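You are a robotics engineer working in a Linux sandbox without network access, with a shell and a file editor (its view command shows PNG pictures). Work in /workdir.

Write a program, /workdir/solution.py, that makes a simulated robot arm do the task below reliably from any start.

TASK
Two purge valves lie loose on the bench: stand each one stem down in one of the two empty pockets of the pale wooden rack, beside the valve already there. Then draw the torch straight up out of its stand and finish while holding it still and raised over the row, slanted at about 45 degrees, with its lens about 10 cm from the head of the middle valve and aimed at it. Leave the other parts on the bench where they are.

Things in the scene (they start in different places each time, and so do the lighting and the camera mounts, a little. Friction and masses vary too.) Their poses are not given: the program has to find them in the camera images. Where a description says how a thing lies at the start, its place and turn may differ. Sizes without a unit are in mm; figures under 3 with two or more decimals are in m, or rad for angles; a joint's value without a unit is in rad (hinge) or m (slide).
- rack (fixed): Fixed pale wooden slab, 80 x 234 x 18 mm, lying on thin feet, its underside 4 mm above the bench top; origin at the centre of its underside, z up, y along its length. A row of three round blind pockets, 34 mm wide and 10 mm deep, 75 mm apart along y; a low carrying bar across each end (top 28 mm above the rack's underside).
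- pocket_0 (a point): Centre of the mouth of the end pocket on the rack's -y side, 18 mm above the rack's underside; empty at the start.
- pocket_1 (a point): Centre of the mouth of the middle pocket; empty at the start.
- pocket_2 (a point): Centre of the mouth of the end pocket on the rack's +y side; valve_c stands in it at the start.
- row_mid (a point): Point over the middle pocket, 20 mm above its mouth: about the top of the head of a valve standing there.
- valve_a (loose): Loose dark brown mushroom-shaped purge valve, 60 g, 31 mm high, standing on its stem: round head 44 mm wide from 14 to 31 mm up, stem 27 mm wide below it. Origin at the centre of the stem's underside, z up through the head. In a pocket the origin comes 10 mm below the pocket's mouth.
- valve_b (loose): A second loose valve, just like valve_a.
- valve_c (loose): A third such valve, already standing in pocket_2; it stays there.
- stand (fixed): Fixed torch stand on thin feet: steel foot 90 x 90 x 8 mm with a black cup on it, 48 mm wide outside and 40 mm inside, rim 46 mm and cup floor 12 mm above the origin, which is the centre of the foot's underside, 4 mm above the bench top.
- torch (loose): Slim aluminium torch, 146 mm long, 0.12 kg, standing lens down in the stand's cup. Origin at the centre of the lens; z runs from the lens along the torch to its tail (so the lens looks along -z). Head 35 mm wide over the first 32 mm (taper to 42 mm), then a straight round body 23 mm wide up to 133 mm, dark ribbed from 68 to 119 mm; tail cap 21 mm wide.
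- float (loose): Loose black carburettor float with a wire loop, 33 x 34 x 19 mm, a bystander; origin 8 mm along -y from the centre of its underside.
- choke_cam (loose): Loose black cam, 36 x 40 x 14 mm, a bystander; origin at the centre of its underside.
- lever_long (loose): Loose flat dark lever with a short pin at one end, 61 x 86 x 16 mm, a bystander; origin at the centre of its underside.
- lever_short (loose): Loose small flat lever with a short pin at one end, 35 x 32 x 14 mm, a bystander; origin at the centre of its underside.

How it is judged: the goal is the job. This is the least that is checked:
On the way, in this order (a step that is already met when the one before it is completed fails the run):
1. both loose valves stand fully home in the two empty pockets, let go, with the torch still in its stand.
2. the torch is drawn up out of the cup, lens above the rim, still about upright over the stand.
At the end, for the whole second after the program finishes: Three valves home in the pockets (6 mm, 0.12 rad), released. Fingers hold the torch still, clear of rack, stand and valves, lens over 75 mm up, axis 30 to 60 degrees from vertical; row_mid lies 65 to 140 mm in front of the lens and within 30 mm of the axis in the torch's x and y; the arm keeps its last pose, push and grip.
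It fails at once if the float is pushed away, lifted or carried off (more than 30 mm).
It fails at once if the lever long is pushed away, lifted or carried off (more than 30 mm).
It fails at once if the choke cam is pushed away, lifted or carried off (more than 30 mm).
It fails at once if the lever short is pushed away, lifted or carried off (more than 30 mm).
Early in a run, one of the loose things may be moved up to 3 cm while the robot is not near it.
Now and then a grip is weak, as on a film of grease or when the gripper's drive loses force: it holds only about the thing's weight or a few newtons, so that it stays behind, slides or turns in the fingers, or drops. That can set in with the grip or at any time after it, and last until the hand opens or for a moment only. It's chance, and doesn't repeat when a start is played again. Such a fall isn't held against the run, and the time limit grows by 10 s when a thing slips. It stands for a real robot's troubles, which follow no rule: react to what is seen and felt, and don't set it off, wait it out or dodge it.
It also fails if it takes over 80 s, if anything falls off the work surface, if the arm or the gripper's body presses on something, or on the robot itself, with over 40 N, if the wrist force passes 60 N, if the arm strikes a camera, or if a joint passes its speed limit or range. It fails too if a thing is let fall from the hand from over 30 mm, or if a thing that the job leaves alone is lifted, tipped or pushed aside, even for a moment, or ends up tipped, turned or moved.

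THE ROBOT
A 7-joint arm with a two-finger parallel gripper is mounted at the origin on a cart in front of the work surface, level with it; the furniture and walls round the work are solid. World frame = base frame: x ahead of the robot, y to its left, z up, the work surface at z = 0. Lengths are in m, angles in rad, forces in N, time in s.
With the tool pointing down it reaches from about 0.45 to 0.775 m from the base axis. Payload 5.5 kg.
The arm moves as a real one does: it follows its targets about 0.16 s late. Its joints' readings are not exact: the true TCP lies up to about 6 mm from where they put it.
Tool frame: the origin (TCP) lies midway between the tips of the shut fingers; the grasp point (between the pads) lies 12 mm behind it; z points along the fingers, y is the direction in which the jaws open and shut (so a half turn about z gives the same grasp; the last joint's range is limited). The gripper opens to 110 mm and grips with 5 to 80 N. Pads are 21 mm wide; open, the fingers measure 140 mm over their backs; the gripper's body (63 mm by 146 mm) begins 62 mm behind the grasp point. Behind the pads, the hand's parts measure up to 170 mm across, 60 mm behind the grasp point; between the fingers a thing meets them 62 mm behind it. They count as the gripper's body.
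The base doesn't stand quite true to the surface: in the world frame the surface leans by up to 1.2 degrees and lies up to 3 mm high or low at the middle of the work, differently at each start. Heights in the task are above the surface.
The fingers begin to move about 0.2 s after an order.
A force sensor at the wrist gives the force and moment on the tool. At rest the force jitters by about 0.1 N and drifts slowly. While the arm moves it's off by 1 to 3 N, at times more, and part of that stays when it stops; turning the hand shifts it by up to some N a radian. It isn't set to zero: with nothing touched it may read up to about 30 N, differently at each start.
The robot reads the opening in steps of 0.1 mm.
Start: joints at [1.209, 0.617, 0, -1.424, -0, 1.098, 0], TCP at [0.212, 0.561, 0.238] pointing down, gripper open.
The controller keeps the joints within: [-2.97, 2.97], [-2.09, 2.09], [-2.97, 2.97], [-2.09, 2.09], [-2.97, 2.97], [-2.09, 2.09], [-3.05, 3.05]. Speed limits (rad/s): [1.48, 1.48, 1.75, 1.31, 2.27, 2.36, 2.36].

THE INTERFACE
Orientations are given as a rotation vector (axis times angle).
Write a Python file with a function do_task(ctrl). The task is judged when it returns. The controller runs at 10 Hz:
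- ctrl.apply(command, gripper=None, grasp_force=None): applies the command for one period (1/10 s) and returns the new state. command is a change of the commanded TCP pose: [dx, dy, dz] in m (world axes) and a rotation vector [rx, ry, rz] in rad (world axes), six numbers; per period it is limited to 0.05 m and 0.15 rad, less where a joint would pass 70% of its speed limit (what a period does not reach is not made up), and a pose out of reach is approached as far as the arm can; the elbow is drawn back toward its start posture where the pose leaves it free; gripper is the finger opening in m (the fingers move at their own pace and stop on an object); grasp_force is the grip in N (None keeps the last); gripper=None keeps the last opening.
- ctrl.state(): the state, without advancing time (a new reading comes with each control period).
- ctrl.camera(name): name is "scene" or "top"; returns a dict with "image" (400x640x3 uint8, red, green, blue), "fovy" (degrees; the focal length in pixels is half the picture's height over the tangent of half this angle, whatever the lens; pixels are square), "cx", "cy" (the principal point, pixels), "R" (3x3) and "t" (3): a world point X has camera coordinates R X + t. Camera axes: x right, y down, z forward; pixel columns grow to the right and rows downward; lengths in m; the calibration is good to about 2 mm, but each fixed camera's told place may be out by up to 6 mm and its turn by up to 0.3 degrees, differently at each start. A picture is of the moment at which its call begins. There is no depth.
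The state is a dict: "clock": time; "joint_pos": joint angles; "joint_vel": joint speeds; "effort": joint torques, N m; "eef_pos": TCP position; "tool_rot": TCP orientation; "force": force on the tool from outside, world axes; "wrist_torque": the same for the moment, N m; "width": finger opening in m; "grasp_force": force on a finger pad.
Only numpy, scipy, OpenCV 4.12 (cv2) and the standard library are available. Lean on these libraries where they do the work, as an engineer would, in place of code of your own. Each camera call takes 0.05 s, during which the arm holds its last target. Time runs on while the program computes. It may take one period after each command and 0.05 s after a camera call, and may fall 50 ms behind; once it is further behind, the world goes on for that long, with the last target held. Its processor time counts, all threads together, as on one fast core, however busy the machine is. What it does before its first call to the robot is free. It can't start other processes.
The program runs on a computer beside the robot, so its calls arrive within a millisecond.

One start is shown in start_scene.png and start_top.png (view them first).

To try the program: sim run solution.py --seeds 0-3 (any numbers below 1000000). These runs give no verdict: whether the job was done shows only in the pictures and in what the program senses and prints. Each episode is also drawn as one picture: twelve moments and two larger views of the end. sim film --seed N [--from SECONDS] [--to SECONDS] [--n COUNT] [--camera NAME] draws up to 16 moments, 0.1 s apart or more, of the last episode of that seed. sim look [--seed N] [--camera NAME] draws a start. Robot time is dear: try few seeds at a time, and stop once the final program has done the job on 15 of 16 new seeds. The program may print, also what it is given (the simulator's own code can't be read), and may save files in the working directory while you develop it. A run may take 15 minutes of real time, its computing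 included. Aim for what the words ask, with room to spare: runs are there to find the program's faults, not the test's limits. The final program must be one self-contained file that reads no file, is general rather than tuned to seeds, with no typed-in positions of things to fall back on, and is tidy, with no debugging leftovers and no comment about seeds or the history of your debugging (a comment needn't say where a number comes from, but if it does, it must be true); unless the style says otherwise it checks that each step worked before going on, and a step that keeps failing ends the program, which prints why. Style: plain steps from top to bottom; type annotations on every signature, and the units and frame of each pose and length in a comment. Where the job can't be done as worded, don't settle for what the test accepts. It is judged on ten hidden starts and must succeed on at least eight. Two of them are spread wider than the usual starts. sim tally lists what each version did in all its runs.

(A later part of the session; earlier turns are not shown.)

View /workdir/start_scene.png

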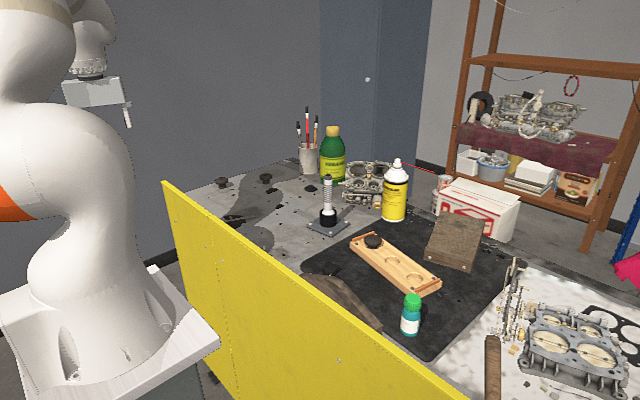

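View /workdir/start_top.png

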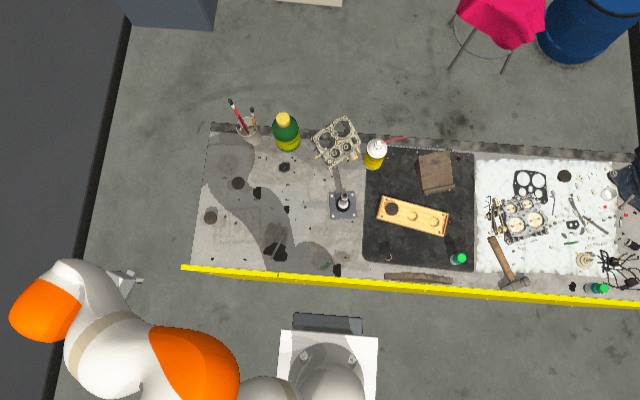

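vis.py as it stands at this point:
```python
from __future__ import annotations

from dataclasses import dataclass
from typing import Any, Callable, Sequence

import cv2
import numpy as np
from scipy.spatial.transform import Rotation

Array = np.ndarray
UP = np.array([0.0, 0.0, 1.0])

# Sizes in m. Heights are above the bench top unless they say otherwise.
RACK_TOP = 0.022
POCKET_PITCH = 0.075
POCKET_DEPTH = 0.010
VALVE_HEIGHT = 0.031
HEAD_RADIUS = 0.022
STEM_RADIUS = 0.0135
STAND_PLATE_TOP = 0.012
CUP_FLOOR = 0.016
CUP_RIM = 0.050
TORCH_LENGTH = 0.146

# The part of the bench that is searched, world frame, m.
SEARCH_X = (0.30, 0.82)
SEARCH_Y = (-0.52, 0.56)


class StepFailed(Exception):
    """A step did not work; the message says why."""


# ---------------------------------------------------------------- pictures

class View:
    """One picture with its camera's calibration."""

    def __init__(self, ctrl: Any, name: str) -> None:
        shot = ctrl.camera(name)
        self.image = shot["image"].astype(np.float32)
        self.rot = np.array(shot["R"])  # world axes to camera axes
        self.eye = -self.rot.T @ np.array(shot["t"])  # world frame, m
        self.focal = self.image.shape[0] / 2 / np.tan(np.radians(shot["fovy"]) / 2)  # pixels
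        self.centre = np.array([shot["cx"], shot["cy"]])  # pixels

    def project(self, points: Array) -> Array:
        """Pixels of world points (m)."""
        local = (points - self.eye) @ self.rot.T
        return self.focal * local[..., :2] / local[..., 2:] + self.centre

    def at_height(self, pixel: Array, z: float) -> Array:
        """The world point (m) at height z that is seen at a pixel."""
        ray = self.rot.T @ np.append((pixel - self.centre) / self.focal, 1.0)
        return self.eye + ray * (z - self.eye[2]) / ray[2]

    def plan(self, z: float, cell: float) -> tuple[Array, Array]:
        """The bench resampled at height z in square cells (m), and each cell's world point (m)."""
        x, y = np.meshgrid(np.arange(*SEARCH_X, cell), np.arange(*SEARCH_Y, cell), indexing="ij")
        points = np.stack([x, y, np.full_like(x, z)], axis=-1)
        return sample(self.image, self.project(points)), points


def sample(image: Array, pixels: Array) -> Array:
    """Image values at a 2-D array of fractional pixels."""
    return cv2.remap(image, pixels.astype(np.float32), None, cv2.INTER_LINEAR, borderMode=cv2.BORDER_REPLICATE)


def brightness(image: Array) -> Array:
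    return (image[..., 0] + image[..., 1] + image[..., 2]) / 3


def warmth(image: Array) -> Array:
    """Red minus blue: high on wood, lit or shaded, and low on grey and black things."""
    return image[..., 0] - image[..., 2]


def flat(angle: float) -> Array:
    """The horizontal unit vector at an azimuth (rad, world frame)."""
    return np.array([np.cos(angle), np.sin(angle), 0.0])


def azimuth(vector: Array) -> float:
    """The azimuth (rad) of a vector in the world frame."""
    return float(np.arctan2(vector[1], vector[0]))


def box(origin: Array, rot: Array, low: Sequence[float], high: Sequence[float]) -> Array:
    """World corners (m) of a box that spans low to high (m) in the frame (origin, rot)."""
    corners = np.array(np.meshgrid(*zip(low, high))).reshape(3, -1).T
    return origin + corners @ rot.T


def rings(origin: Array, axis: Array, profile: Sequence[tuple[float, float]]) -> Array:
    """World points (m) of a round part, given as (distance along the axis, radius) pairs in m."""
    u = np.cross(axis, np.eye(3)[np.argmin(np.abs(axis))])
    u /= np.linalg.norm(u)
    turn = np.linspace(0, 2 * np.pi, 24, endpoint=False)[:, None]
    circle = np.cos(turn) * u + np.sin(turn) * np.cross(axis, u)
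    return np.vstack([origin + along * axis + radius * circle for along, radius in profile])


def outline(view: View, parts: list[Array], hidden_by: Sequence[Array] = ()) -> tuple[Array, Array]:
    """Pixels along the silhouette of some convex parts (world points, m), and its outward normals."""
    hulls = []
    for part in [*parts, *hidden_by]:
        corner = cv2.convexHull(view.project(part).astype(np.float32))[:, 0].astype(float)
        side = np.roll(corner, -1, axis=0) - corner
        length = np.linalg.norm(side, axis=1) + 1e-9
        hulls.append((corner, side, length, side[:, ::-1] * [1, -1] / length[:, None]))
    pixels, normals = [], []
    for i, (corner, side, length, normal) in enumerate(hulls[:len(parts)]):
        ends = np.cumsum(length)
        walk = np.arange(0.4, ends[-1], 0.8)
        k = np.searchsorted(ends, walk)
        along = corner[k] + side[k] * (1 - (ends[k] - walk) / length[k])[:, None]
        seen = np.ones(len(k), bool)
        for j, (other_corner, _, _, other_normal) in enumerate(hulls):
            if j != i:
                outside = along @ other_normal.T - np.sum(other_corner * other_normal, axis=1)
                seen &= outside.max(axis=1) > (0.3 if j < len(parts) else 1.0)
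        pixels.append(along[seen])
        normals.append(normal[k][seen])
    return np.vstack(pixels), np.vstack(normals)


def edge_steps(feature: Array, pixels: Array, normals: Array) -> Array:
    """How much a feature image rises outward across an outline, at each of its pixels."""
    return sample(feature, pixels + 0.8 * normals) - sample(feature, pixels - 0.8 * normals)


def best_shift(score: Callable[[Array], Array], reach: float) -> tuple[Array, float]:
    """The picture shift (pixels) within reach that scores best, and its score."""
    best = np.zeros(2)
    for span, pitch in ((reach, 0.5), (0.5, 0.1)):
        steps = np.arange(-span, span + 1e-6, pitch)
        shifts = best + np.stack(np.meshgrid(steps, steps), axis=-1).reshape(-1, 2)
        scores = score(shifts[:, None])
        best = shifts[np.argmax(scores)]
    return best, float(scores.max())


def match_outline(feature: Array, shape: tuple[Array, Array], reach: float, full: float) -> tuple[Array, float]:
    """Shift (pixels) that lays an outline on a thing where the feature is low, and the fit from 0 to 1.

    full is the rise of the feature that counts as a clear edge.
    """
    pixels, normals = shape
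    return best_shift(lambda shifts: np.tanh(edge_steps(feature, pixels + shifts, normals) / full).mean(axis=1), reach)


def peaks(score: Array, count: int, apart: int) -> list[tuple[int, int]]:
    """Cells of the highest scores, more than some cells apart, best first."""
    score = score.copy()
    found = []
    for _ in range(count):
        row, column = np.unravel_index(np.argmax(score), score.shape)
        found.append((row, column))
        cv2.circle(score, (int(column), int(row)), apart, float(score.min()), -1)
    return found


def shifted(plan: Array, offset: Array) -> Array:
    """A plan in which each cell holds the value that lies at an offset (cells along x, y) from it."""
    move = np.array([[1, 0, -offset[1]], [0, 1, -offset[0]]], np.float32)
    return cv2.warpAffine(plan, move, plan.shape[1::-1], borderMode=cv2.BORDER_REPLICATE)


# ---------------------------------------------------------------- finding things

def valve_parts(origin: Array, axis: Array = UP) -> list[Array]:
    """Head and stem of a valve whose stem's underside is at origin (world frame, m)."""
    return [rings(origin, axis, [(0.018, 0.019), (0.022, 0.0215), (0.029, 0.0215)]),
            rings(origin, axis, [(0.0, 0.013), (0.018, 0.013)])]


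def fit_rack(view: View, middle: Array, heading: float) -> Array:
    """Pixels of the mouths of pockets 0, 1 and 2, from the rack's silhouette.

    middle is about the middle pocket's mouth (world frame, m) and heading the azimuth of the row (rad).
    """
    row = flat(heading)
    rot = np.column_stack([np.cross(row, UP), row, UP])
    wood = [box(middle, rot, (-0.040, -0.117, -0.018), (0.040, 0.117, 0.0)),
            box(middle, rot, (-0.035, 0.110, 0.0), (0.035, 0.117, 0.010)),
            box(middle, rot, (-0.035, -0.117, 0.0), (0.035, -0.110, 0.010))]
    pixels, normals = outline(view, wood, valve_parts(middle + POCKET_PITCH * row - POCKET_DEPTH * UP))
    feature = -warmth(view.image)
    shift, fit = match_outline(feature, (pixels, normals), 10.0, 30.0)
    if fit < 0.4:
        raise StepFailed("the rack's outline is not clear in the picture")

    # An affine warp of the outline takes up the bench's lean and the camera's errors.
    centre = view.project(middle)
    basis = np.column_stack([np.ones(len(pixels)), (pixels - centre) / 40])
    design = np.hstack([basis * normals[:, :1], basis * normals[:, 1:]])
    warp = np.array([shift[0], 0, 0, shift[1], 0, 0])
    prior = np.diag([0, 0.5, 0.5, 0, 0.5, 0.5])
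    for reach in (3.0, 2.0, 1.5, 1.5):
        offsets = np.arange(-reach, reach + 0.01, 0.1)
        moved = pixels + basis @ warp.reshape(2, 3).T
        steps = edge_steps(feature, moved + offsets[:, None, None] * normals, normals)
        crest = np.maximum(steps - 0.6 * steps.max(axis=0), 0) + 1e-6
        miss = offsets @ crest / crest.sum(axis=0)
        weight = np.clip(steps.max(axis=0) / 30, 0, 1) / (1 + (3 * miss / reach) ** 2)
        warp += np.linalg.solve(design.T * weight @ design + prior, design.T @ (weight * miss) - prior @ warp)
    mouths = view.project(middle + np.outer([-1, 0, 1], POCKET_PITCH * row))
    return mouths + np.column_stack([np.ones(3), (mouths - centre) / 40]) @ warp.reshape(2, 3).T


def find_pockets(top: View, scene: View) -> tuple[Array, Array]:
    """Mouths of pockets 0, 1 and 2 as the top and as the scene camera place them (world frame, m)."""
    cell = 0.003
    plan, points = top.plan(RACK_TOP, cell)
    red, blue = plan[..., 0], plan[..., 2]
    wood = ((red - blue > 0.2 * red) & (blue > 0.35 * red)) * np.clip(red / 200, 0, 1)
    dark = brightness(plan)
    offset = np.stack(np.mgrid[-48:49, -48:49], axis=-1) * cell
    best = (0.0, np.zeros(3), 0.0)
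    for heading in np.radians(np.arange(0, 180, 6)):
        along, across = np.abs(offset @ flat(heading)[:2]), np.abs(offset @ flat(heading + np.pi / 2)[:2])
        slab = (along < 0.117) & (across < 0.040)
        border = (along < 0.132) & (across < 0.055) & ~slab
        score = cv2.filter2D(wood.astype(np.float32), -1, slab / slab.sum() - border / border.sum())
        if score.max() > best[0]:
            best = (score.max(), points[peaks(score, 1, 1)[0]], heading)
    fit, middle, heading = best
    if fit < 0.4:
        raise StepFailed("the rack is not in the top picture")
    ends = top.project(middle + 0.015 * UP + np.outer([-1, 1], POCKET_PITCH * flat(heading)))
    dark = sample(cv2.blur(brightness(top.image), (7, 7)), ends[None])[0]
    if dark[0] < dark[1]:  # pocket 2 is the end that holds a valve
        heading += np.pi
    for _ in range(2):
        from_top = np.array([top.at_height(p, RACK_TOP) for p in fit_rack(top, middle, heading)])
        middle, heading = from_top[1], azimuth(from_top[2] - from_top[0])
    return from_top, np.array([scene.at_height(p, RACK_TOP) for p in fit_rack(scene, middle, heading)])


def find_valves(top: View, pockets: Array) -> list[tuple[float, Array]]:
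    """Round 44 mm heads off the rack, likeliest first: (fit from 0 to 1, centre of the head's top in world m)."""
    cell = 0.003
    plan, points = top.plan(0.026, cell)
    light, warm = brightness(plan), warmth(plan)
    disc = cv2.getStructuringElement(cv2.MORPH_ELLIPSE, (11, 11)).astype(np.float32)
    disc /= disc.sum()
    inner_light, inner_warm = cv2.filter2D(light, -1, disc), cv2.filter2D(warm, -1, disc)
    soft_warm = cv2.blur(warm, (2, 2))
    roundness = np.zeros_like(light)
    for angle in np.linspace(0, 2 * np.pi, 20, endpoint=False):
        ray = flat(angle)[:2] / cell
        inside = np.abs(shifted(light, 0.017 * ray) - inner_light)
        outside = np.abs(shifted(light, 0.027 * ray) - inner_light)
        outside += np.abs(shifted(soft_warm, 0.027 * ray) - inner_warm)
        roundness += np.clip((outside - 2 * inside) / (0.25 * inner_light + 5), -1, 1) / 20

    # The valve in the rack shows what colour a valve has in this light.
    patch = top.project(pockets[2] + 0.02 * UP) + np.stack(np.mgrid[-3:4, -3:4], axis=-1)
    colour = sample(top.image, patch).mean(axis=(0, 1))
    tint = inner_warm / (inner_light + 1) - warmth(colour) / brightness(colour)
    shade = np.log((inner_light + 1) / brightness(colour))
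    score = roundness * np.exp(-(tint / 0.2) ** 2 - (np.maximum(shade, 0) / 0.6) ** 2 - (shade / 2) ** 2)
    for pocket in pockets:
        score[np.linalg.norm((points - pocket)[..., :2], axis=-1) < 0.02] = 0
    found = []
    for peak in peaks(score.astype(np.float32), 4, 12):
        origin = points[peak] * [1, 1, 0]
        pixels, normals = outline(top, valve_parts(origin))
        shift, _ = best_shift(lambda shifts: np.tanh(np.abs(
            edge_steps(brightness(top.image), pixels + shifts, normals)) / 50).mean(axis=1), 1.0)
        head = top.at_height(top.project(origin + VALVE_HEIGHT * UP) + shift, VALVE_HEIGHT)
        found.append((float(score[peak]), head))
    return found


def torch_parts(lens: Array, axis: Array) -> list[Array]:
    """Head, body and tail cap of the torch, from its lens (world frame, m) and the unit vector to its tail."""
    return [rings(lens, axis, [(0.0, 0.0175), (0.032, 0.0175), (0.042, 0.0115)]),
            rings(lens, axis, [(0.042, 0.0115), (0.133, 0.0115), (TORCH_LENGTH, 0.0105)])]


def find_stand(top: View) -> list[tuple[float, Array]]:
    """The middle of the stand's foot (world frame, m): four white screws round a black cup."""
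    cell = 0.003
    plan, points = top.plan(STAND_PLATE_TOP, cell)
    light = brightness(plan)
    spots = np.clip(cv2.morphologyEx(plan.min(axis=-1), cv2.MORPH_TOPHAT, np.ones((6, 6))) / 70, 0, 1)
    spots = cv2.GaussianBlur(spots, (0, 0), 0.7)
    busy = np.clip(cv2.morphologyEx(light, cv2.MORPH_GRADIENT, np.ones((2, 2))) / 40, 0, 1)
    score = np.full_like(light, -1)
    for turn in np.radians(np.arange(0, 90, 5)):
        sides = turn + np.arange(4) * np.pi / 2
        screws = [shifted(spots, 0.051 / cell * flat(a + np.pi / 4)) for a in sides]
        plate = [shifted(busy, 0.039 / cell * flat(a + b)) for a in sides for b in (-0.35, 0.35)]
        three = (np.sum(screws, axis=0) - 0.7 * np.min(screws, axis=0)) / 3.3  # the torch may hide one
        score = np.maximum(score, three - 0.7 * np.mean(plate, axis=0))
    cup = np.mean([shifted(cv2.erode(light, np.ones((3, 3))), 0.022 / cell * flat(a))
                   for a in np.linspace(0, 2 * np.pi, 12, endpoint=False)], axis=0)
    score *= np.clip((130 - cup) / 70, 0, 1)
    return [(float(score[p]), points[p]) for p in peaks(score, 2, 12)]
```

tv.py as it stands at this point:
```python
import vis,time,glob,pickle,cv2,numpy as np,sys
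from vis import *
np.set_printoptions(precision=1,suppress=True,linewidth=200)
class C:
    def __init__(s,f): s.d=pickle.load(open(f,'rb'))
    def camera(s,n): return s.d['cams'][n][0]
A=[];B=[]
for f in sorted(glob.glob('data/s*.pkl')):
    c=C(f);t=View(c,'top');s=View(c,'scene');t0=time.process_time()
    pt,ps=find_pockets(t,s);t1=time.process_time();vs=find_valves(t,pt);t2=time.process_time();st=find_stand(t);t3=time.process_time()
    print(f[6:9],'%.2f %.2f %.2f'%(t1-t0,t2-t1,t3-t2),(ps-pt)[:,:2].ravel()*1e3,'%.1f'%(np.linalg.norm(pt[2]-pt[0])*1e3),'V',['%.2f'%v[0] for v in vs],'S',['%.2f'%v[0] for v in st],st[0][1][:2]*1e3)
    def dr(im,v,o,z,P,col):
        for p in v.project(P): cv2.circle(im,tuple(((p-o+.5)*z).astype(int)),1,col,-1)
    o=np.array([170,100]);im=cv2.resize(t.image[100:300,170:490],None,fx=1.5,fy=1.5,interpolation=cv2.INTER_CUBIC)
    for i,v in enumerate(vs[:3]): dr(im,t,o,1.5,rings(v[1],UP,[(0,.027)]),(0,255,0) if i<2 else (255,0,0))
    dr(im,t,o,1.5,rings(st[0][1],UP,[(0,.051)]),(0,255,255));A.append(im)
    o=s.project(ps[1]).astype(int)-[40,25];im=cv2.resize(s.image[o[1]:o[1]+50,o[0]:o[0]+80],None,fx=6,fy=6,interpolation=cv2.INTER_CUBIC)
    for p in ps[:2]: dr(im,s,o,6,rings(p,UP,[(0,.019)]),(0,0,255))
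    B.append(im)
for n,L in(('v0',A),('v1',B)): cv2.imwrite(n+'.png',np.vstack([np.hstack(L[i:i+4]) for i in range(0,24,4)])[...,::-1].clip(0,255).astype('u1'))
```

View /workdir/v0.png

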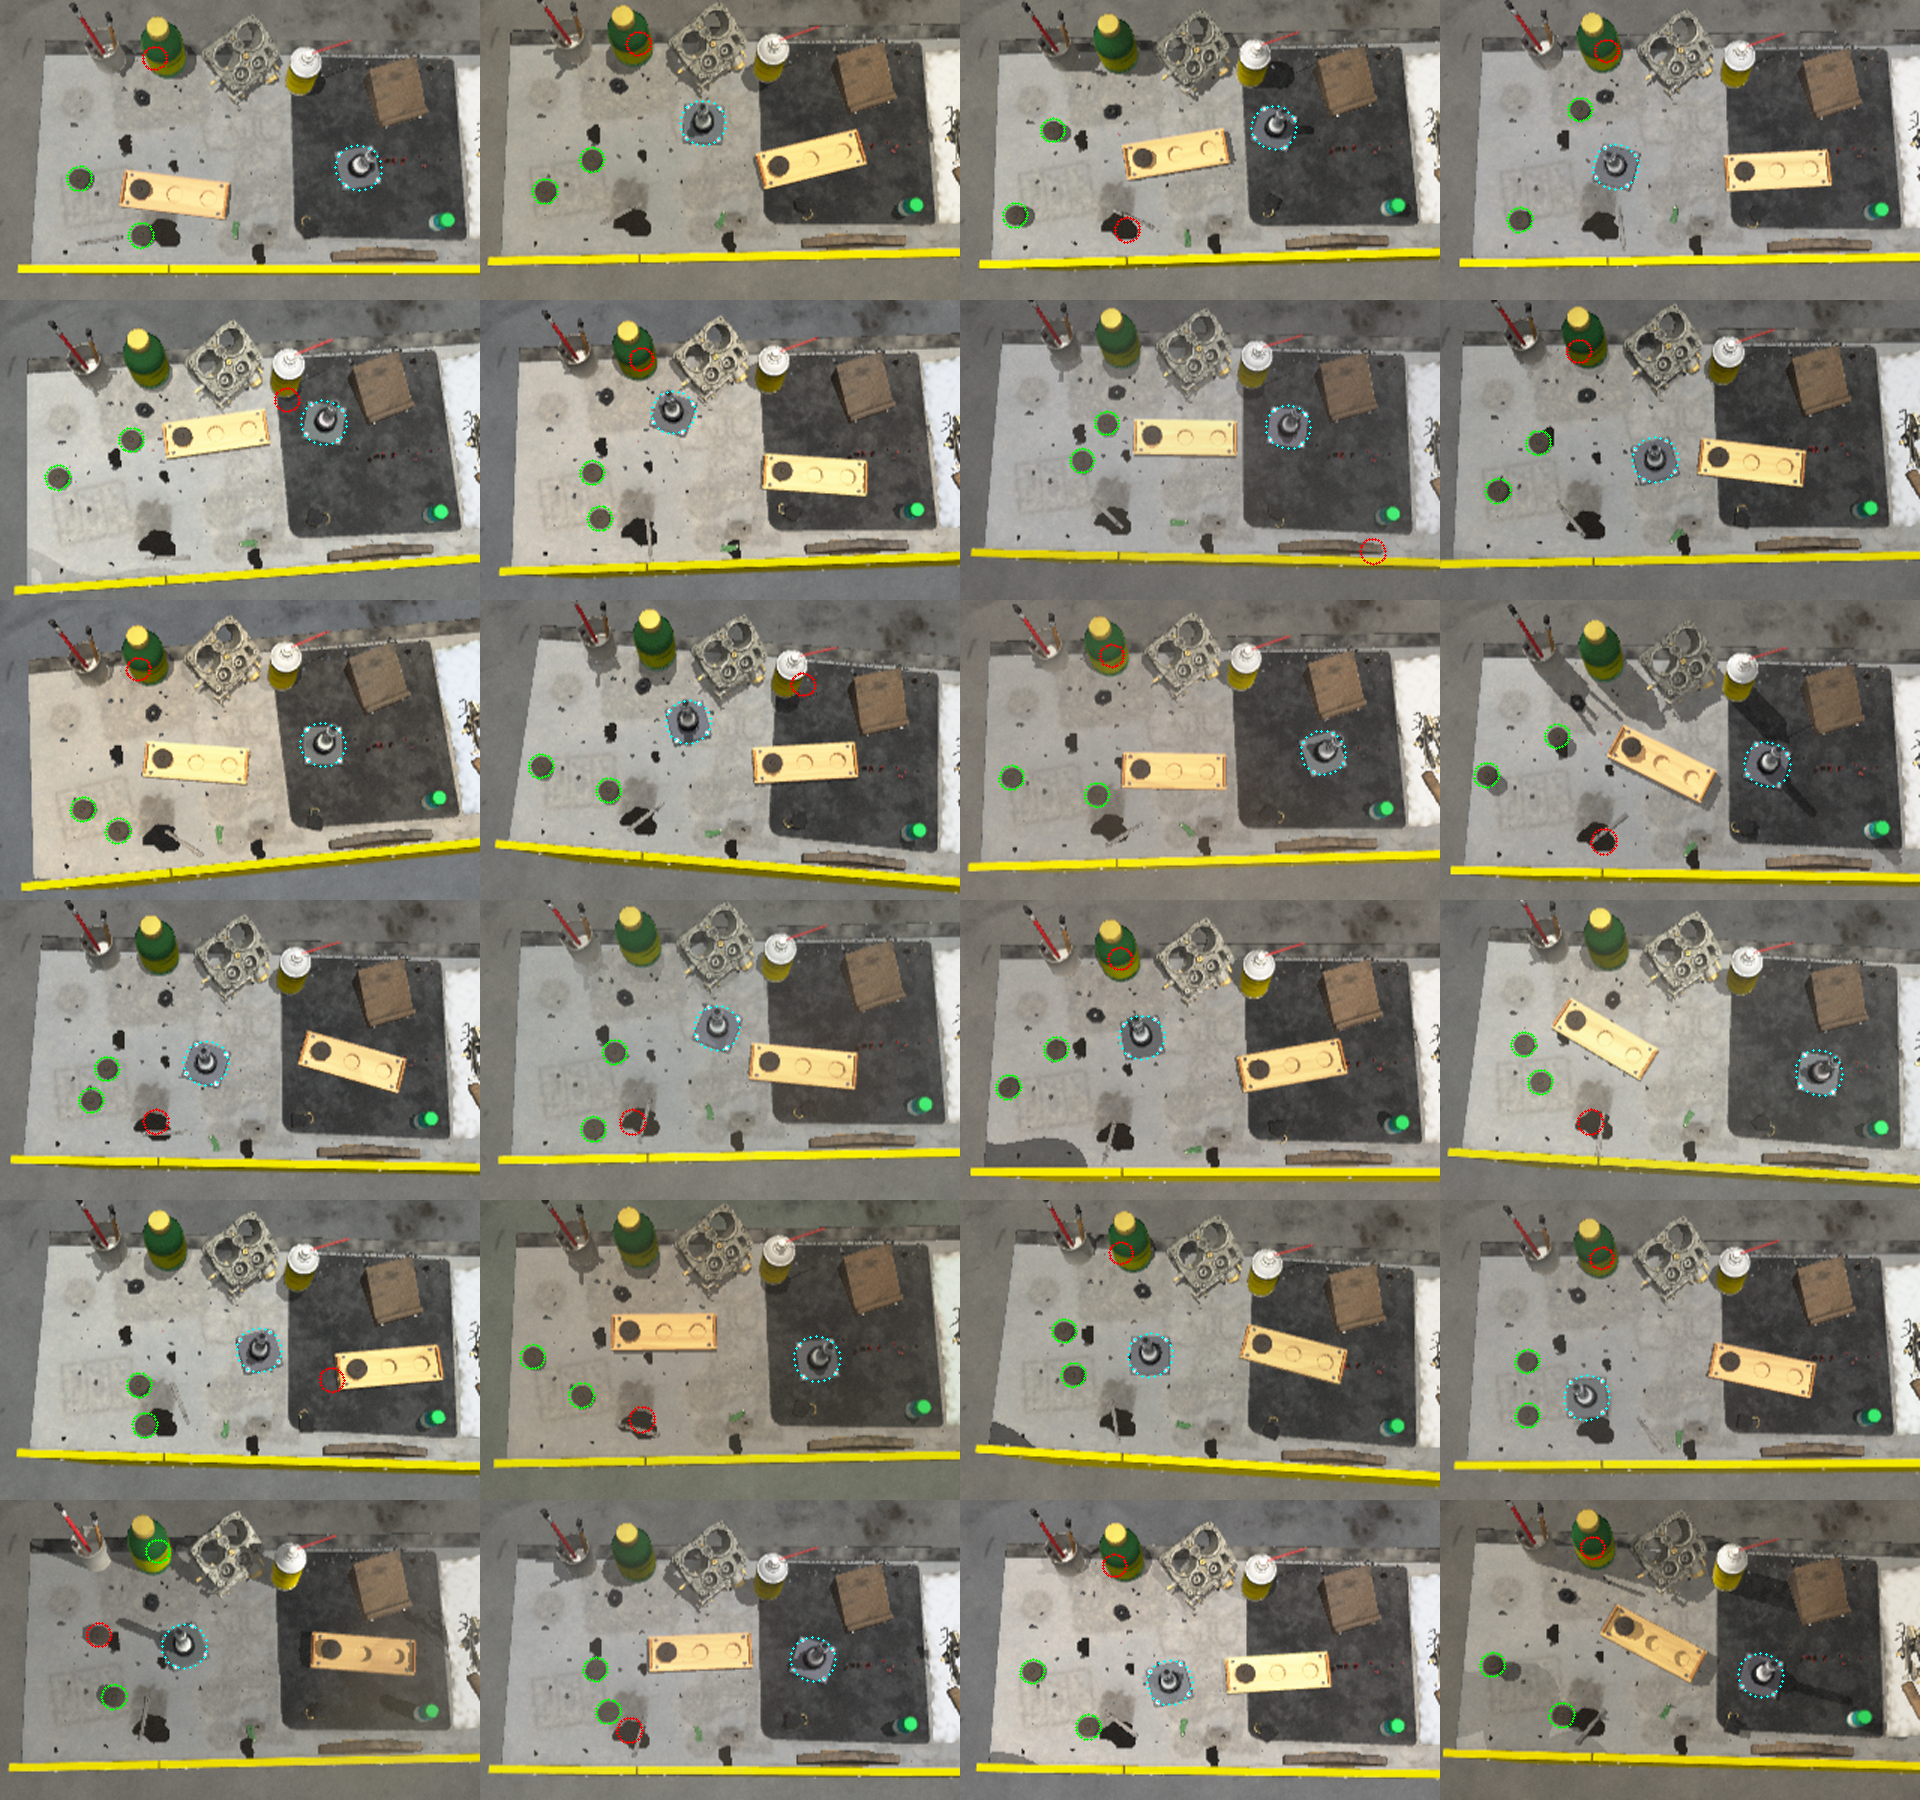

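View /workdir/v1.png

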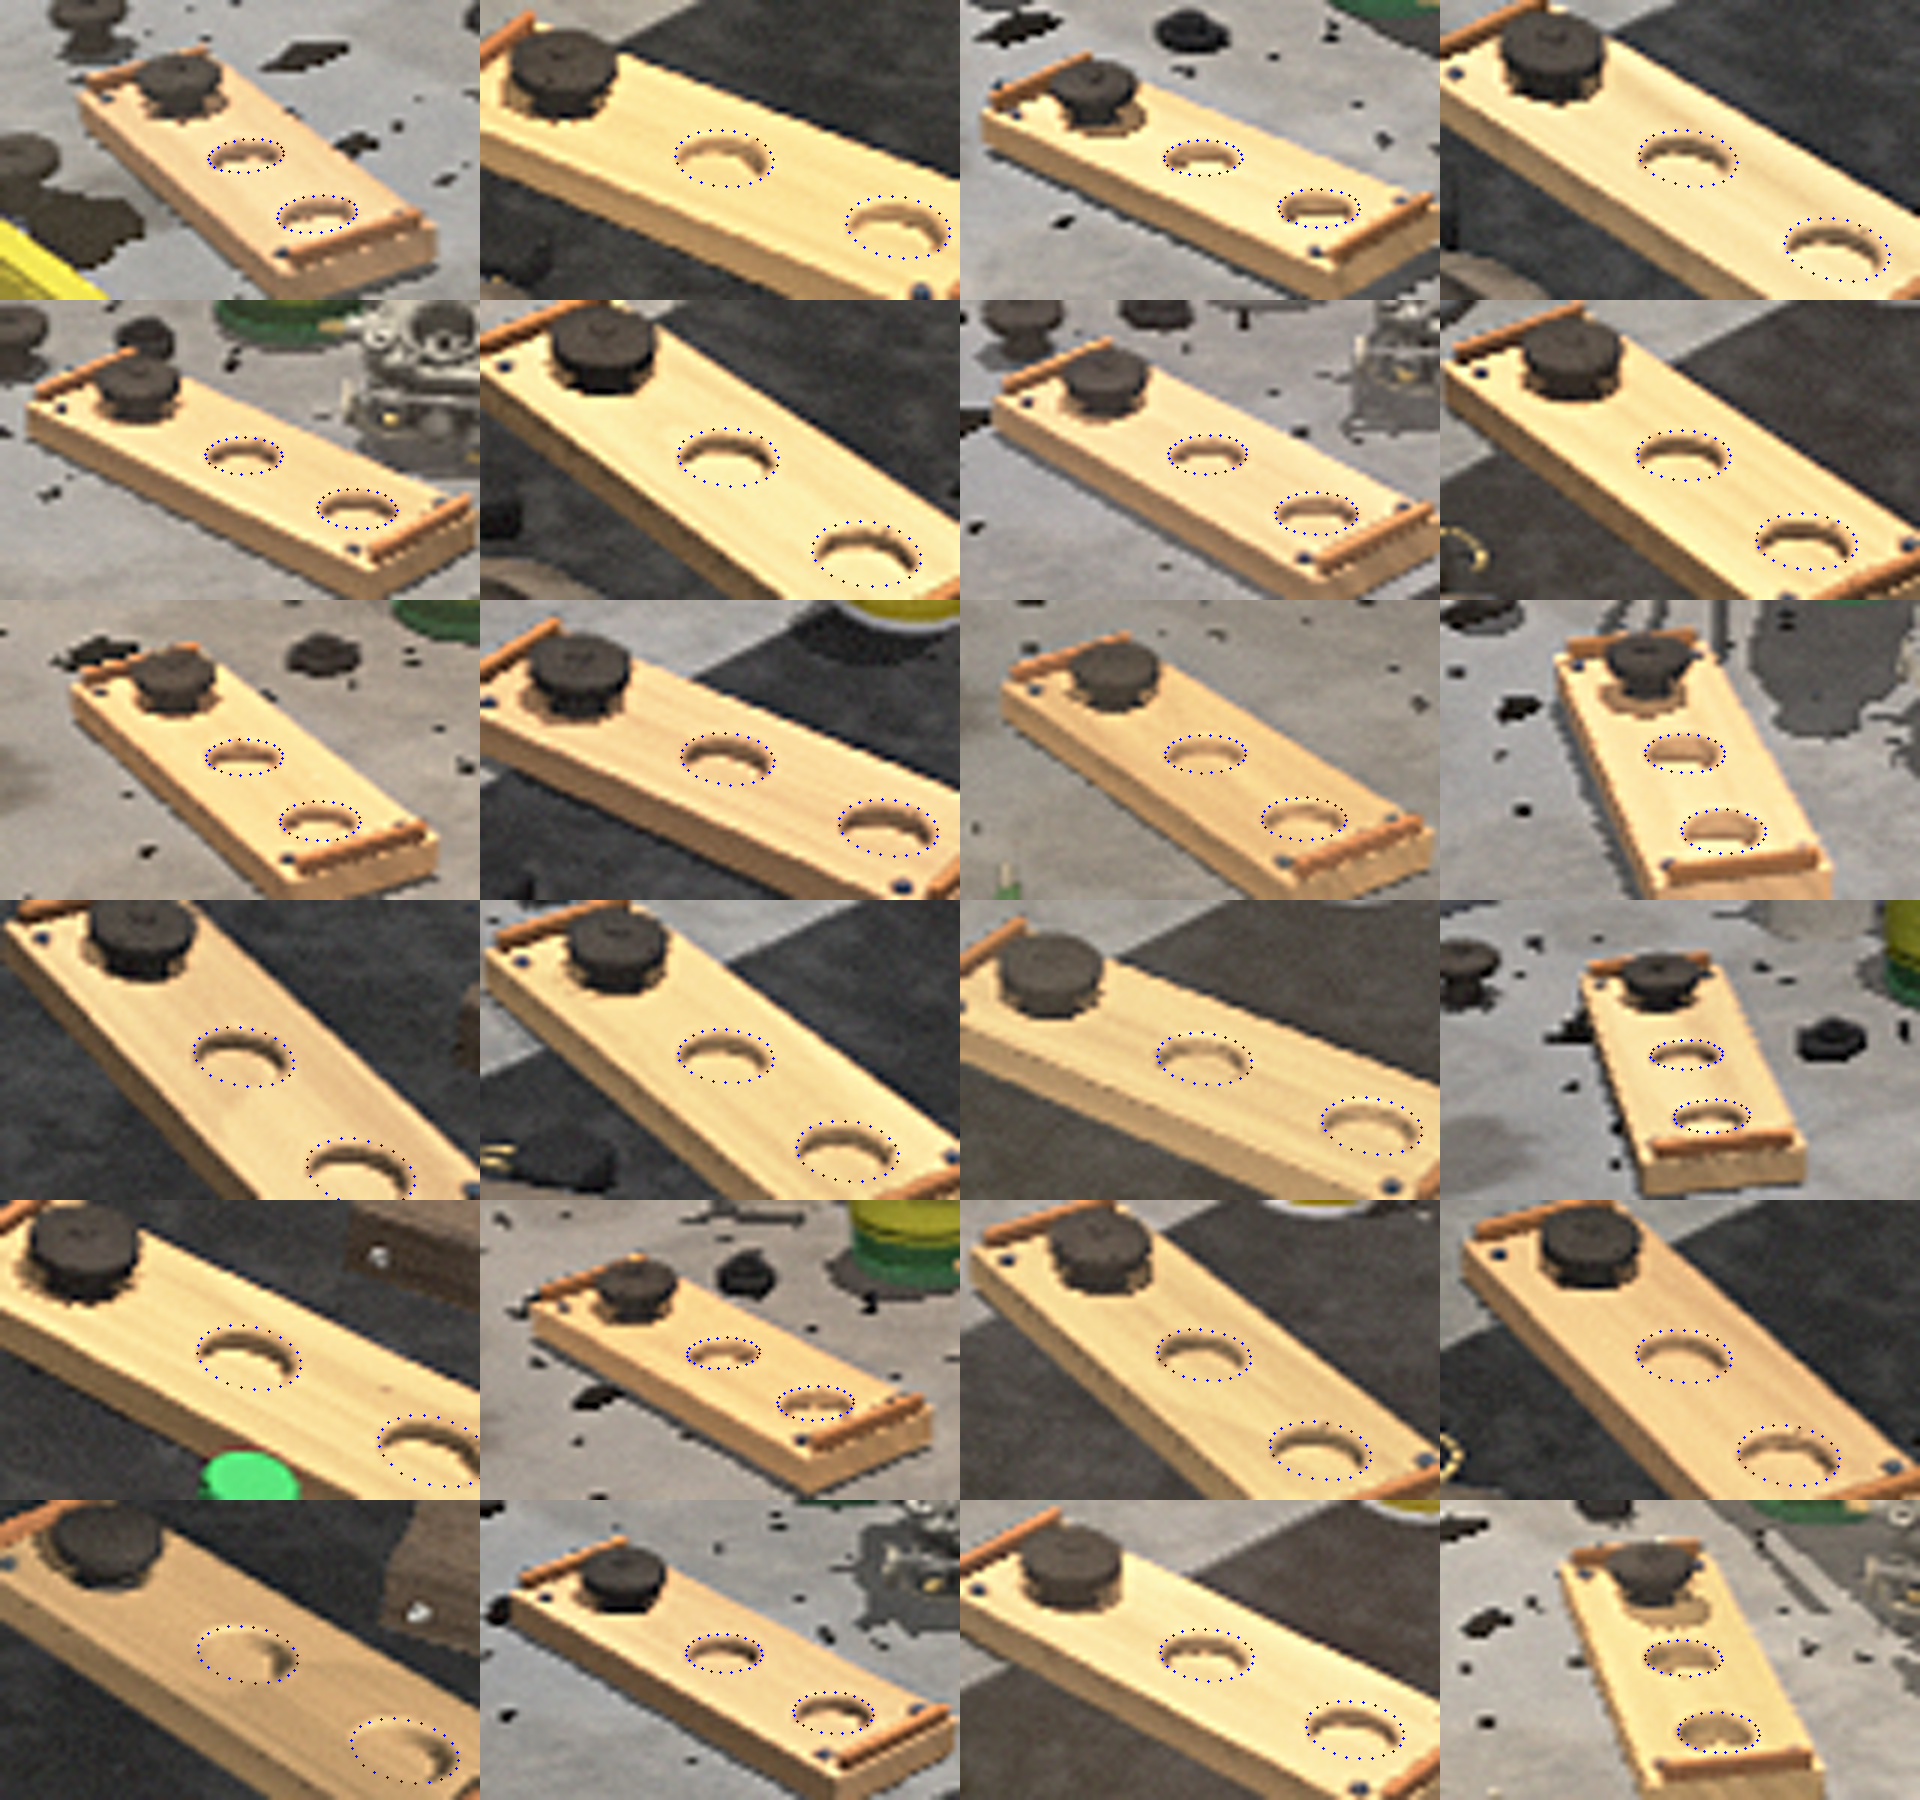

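```bash
cd /workdir; python3 - <<'E'
s=open('vis.py').read()
a=s.index('def find_valves');b=s.index('def torch_parts')
s=s[:a]+'''def mean_colour(view: View, point: Array, radius: float) -> Array:
    """Mean colour of a level disc (centre in world m, radius in m)."""
    disc = rings(point, UP, [(0.0, radius / 2), (0.0, radius)])
    return sample(view.image, view.project(disc)[None])[0].mean(axis=0)


def crispness(view: View, pixels: Array, normals: Array) -> Array:
    """From 0 to 1: how well an outline lies along edges of either sign, rather than across them."""
    light = brightness(view.image)
    across = np.abs(edge_steps(light, pixels, normals))
    along = np.abs(edge_steps(light, pixels, normals[:, ::-1] * [1, -1]))
    return np.tanh(np.maximum(across - along, 0) / 25).mean(axis=1)


def find_valves(top: View, scene: View, pockets: Array) -> list[tuple[float, Array]]:
    """Round 44 mm heads outside the pockets, likeliest first: (fit from 0 to 1, top of the head in world m)."""
    cell = 0.003
    plan, points = top.plan(0.026, cell)
    light = brightness(plan)
    disc = cv2.getStructuringElement(cv2.MORPH_ELLIPSE, (11, 11)).astype(np.float32)
    inner = cv2.filter2D(plan, -1, disc / disc.sum()) + 1
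    inner_light = brightness(inner)
    roundness = np.zeros_like(light)
    for angle in np.linspace(0, 2 * np.pi, 20, endpoint=False):
        inside, outside = (np.abs(shifted(light, r / cell * flat(angle)) - inner_light) for r in (0.017, 0.027))
        roundness += np.clip((outside - 2 * inside) / (0.25 * inner_light + 5), -1, 1) / 20

    # The valve in the rack shows what colour a valve has in this light.
    ratio = np.log(inner / mean_colour(top, pockets[2] + 0.02 * UP, 0.012))
    shade = brightness(ratio)
    tint = np.linalg.norm(ratio - shade[..., None], axis=-1)
    likeness = np.exp(-(tint / 0.2) ** 2 - (shade / np.where(shade > 0, 0.6, 1.2)) ** 2)
    score = roundness * likeness
    for pocket in pockets:
        score[np.linalg.norm((points - pocket)[..., :2], axis=-1) < 0.02] = 0
    found = []
    for peak in peaks(score.astype(np.float32), 6, 12):
        origin = points[peak] * [1, 1, 0]
        pixels, normals = outline(top, valve_parts(origin))
        shift, round_edge = best_shift(lambda shifts: crispness(top, pixels + shifts, normals), 1.5)
        head = top.at_height(top.project(origin + VALVE_HEIGHT * UP) + shift, VALVE_HEIGHT)
        sh, side = match_outline(brightness(scene.image), outline(scene, valve_parts(head*[1,1,0])), 6.0, 40.0)
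        found.append((float(score[peak]), head, round_edge, side, shade[peak], tint[peak],sh))
    return found


'''+s[b:]
open('vis.py','w').write(s)
E
cat > tv2.py <<'E'
from vis import *
import glob,pickle
class C:
    def __init__(s,f): s.d=pickle.load(open(f,'rb'))
    def camera(s,n): return s.d['cams'][n][0]
for f in sorted(glob.glob('data/s*.pkl')):
    c=C(f);t=View(c,'top');s=View(c,'scene');pt,ps=find_pockets(t,s);vs=find_valves(t,s,pt)
    print(f[6:9],' | '.join('%.2f (%3d %4d) e%.2f s%.2f sh%5.2f t%.2f'%(v[0],*(v[1][:2]*1e3),*v[2:6]) for v in vs[:4]), vs[0][6].round(1),vs[1][6].round(1))
E
python3 tv2.py
```

```text
000 0.93 (395  246) e0.75 s0.79 sh 0.04 t0.00 | 0.90 (522  384) e0.81 s0.87 sh 0.00 t0.01 | 0.53 (410  206) e0.37 s0.52 sh-0.51 t0.01 | 0.46 (400 -438) e0.50 s0.25 sh-0.14 t0.13 [-1.  -2.4] [-1.7 -2.3]
001 1.00 (464  396) e0.90 s0.93 sh 0.02 t0.00 | 1.00 (532  294) e0.91 s0.92 sh 0.02 t0.01 | 0.48 (382  190) e0.55 s0.59 sh-0.57 t0.00 | 0.47 (395 -431) e0.49 s0.26 sh-0.09 t0.13 [ 3.  -0.4] [3.4 0.1]
002 0.86 (624  352) e0.88 s0.91 sh-0.03 t0.00 | 0.76 (431  432) e0.86 s0.68 sh-0.03 t0.00 | 0.59 (393  183) e0.56 s0.74 sh-0.59 t0.01 | 0.45 (665  216) e0.82 s0.69 sh-0.42 t0.14 [-3.  -1.2] [-2.9 -1.3]
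003 1.00 (412  371) e0.91 s0.91 sh 0.02 t0.01 | 0.99 (660  243) e0.89 s0.90 sh 0.01 t0.01 | 0.54 (385  177) e0.49 s0.64 sh-0.50 t0.01 | 0.48 (399 -443) e0.52 s0.26 sh-0.10 t0.13 [-1.4  1.3] [-1.2 -0.1]
004 1.00 (553  410) e0.95 s0.66 sh 0.01 t0.00 | 1.00 (626  246) e0.97 s0.87 sh 0.02 t0.00 | 0.45 (391 -439) e0.57 s0.23 sh-0.12 t0.13 | 0.39 (767 -437) e0.42 s0.28 sh-0.00 t0.11 [-0.4 -0.1] [-0.4 -0.7]
005 1.00 (429  285) e0.96 s0.94 sh 0.04 t0.00 | 1.00 (533  302) e0.97 s0.95 sh 0.04 t0.01 | 0.50 (713  272) e0.77 s0.56 sh-0.30 t0.15 | 0.47 (396 -435) e0.52 s0.22 sh-0.10 t0.13 [-0.4 -0.6] [-0.6 -0.8]
006 0.99 (618  222) e0.87 s0.93 sh-0.01 t0.02 | 0.97 (531  274) e0.88 s0.89 sh-0.00 t0.03 | 0.67 (693  204) e0.78 s0.47 sh-0.21 t0.10 | 0.47 (402 -445) e0.53 s0.36 sh-0.14 t0.11 [-0.6 -2. ] [-0.6 -2.7]
007 0.99 (475  390) e0.85 s0.88 sh 0.04 t0.00 | 0.93 (579  306) e0.76 s0.82 sh 0.04 t0.01 | 0.55 (410  197) e0.53 s0.58 sh-0.73 t0.02 | 0.52 (690  203) e0.81 s0.47 sh-0.29 t0.15 [-0.8 -0.9] [-0.1 -0.7]
008 1.00 (420  289) e0.92 s0.67 sh 0.03 t0.00 | 0.98 (475  364) e0.91 s0.84 sh 0.02 t0.01 | 0.45 (398 -443) e0.57 s0.34 sh-0.15 t0.14 | 0.45 (785  308) e0.42 s0.12 sh 0.09 t0.08 [ 0.9 -0. ] [ 0.9 -0.6]
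009 0.99 (466  274) e0.86 s0.88 sh 0.01 t0.01 | 0.98 (508  430) e0.87 s0.62 sh 0.00 t0.01 | 0.54 (395  183) e0.67 s0.52 sh-0.69 t0.03 | 0.46 (715  224) e0.73 s0.34 sh-0.36 t0.15 [-3.2 -0.7] [-3.2 -0.8]
010 0.99 (472  229) e0.88 s0.78 sh 0.00 t0.02 | 0.96 (517  420) e0.95 s0.80 sh-0.02 t0.04 | 0.54 (393  200) e0.37 s0.52 sh-0.34 t0.02 | 0.54 (699  215) e0.76 s0.52 sh-0.22 t0.12 [ 0.3 -2.7] [ 0.2 -3.2]
011 0.92 (518  442) e0.95 s0.77 sh-0.02 t0.00 | 0.87 (609  294) e0.80 s0.85 sh 0.05 t0.00 | 0.62 (377  182) e0.71 s0.57 sh-0.55 t0.01 | 0.53 (583  273) e0.70 s0.86 sh-0.09 t0.08 [0.4 1.7] [0.4 2.3]
012 1.00 (525  309) e0.95 s0.84 sh-0.00 t0.00 | 0.98 (453  340) e0.94 s0.79 sh 0.01 t0.00 | 0.60 (409  198) e0.56 s0.34 sh-0.72 t0.00 | 0.48 (398 -436) e0.56 s0.23 sh-0.15 t0.13 [1.  1.7] [1.1 2.1]
013 0.97 (389  304) e0.89 s0.94 sh 0.02 t0.03 | 0.88 (558  259) e0.88 s0.86 sh 0.03 t0.06 | 0.76 (400  222) e0.45 s0.58 sh-0.31 t0.04 | 0.48 (466 -105) e0.38 s0.21 sh-0.15 t0.07 [-1.8 -0.8] [-1.4 -0.3]
014 1.00 (586  343) e0.94 s0.85 sh 0.02 t0.00 | 1.00 (499  441) e0.94 s0.74 sh 0.02 t0.01 | 0.67 (383  189) e0.61 s0.54 sh-0.59 t0.01 | 0.53 (665  260) e0.78 s0.46 sh-0.22 t0.13 [-0.1 -0.4] [-0.4 -0. ]
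015 0.98 (482  327) e0.95 s0.93 sh 0.02 t0.02 | 0.98 (564  374) e0.94 s0.93 sh 0.03 t0.03 | 0.70 (679  184) e0.74 s0.61 sh-0.15 t0.06 | 0.67 (403  210) e0.46 s0.56 sh-0.38 t0.03 [ 2.  -0.4] [ 1.9 -0.7]
016 0.98 (475  242) e0.85 s0.88 sh 0.00 t0.00 | 0.97 (386  224) e0.77 s0.74 sh 0.01 t0.00 | 0.48 (381  179) e0.61 s0.49 sh-0.78 t0.03 | 0.48 (706  265) e0.73 s0.58 sh-0.34 t0.14 [ 1.1 -1.5] [ 0.9 -2.2]
017 0.97 (457  324) e0.78 s0.87 sh 0.00 t0.02 | 0.91 (545  435) e0.84 s0.77 sh 0.00 t0.02 | 0.66 (405  199) e0.43 s0.59 sh-0.35 t0.05 | 0.55 (687  240) e0.69 s0.51 sh-0.21 t0.08 [ 1.  -2.6] [ 0.8 -2.6]
018 1.00 (599  344) e0.92 s0.92 sh-0.00 t0.00 | 1.00 (498  312) e0.81 s0.85 sh 0.02 t0.00 | 0.64 (388  183) e0.66 s0.58 sh-0.54 t0.01 | 0.47 (402 -433) e0.54 s0.17 sh-0.15 t0.13 [ 1.4 -0.4] [ 1.2 -0. ]
019 0.92 (431  356) e0.94 s0.91 sh 0.10 t0.05 | 0.92 (554  364) e0.94 s0.47 sh 0.10 t0.05 | 0.51 (710  253) e0.61 s0.48 sh-0.09 t0.13 | 0.49 (387  189) e0.52 s0.62 sh-0.27 t0.09 [-2.1  1.8] [-1.5  0.8]
020 0.81 (465  276) e0.74 s0.81 sh-0.09 t0.02 | 0.76 (605  312) e0.75 s0.65 sh-0.09 t0.02 | 0.57 (401 -451) e0.50 s0.34 sh 0.16 t0.07 | 0.53 (683  197) e0.85 s0.53 sh-0.39 t0.15 [ 0.7 -0.3] [ 0.8 -0.4]
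021 0.98 (453  258) e0.77 s0.94 sh 0.02 t0.03 | 0.92 (548  290) e0.78 s0.95 sh 0.01 t0.04 | 0.66 (414  208) e0.45 s0.70 sh-0.33 t0.03 | 0.54 (718  255) e0.77 s0.50 sh-0.19 t0.11 [-0.5 -1.8] [-0.  -1.5]
022 0.96 (535  394) e0.91 s0.88 sh 0.02 t0.01 | 0.93 (412  262) e0.86 s0.86 sh 0.01 t0.01 | 0.43 (384  183) e0.63 s0.64 sh-0.79 t0.09 | 0.43 (396 -443) e0.55 s0.34 sh-0.14 t0.14 [-1.   2.3] [-1.8  1.2]
023 0.90 (412  251) e0.75 s0.79 sh 0.02 t0.01 | 0.77 (520  410) e0.88 s0.72 sh 0.06 t0.00 | 0.63 (507  370) e0.71 s0.71 sh 0.14 t0.11 | 0.62 (397  214) e0.47 s0.75 sh-0.60 t0.01 [-2.  -0.8] [-1.7 -0.7]
```

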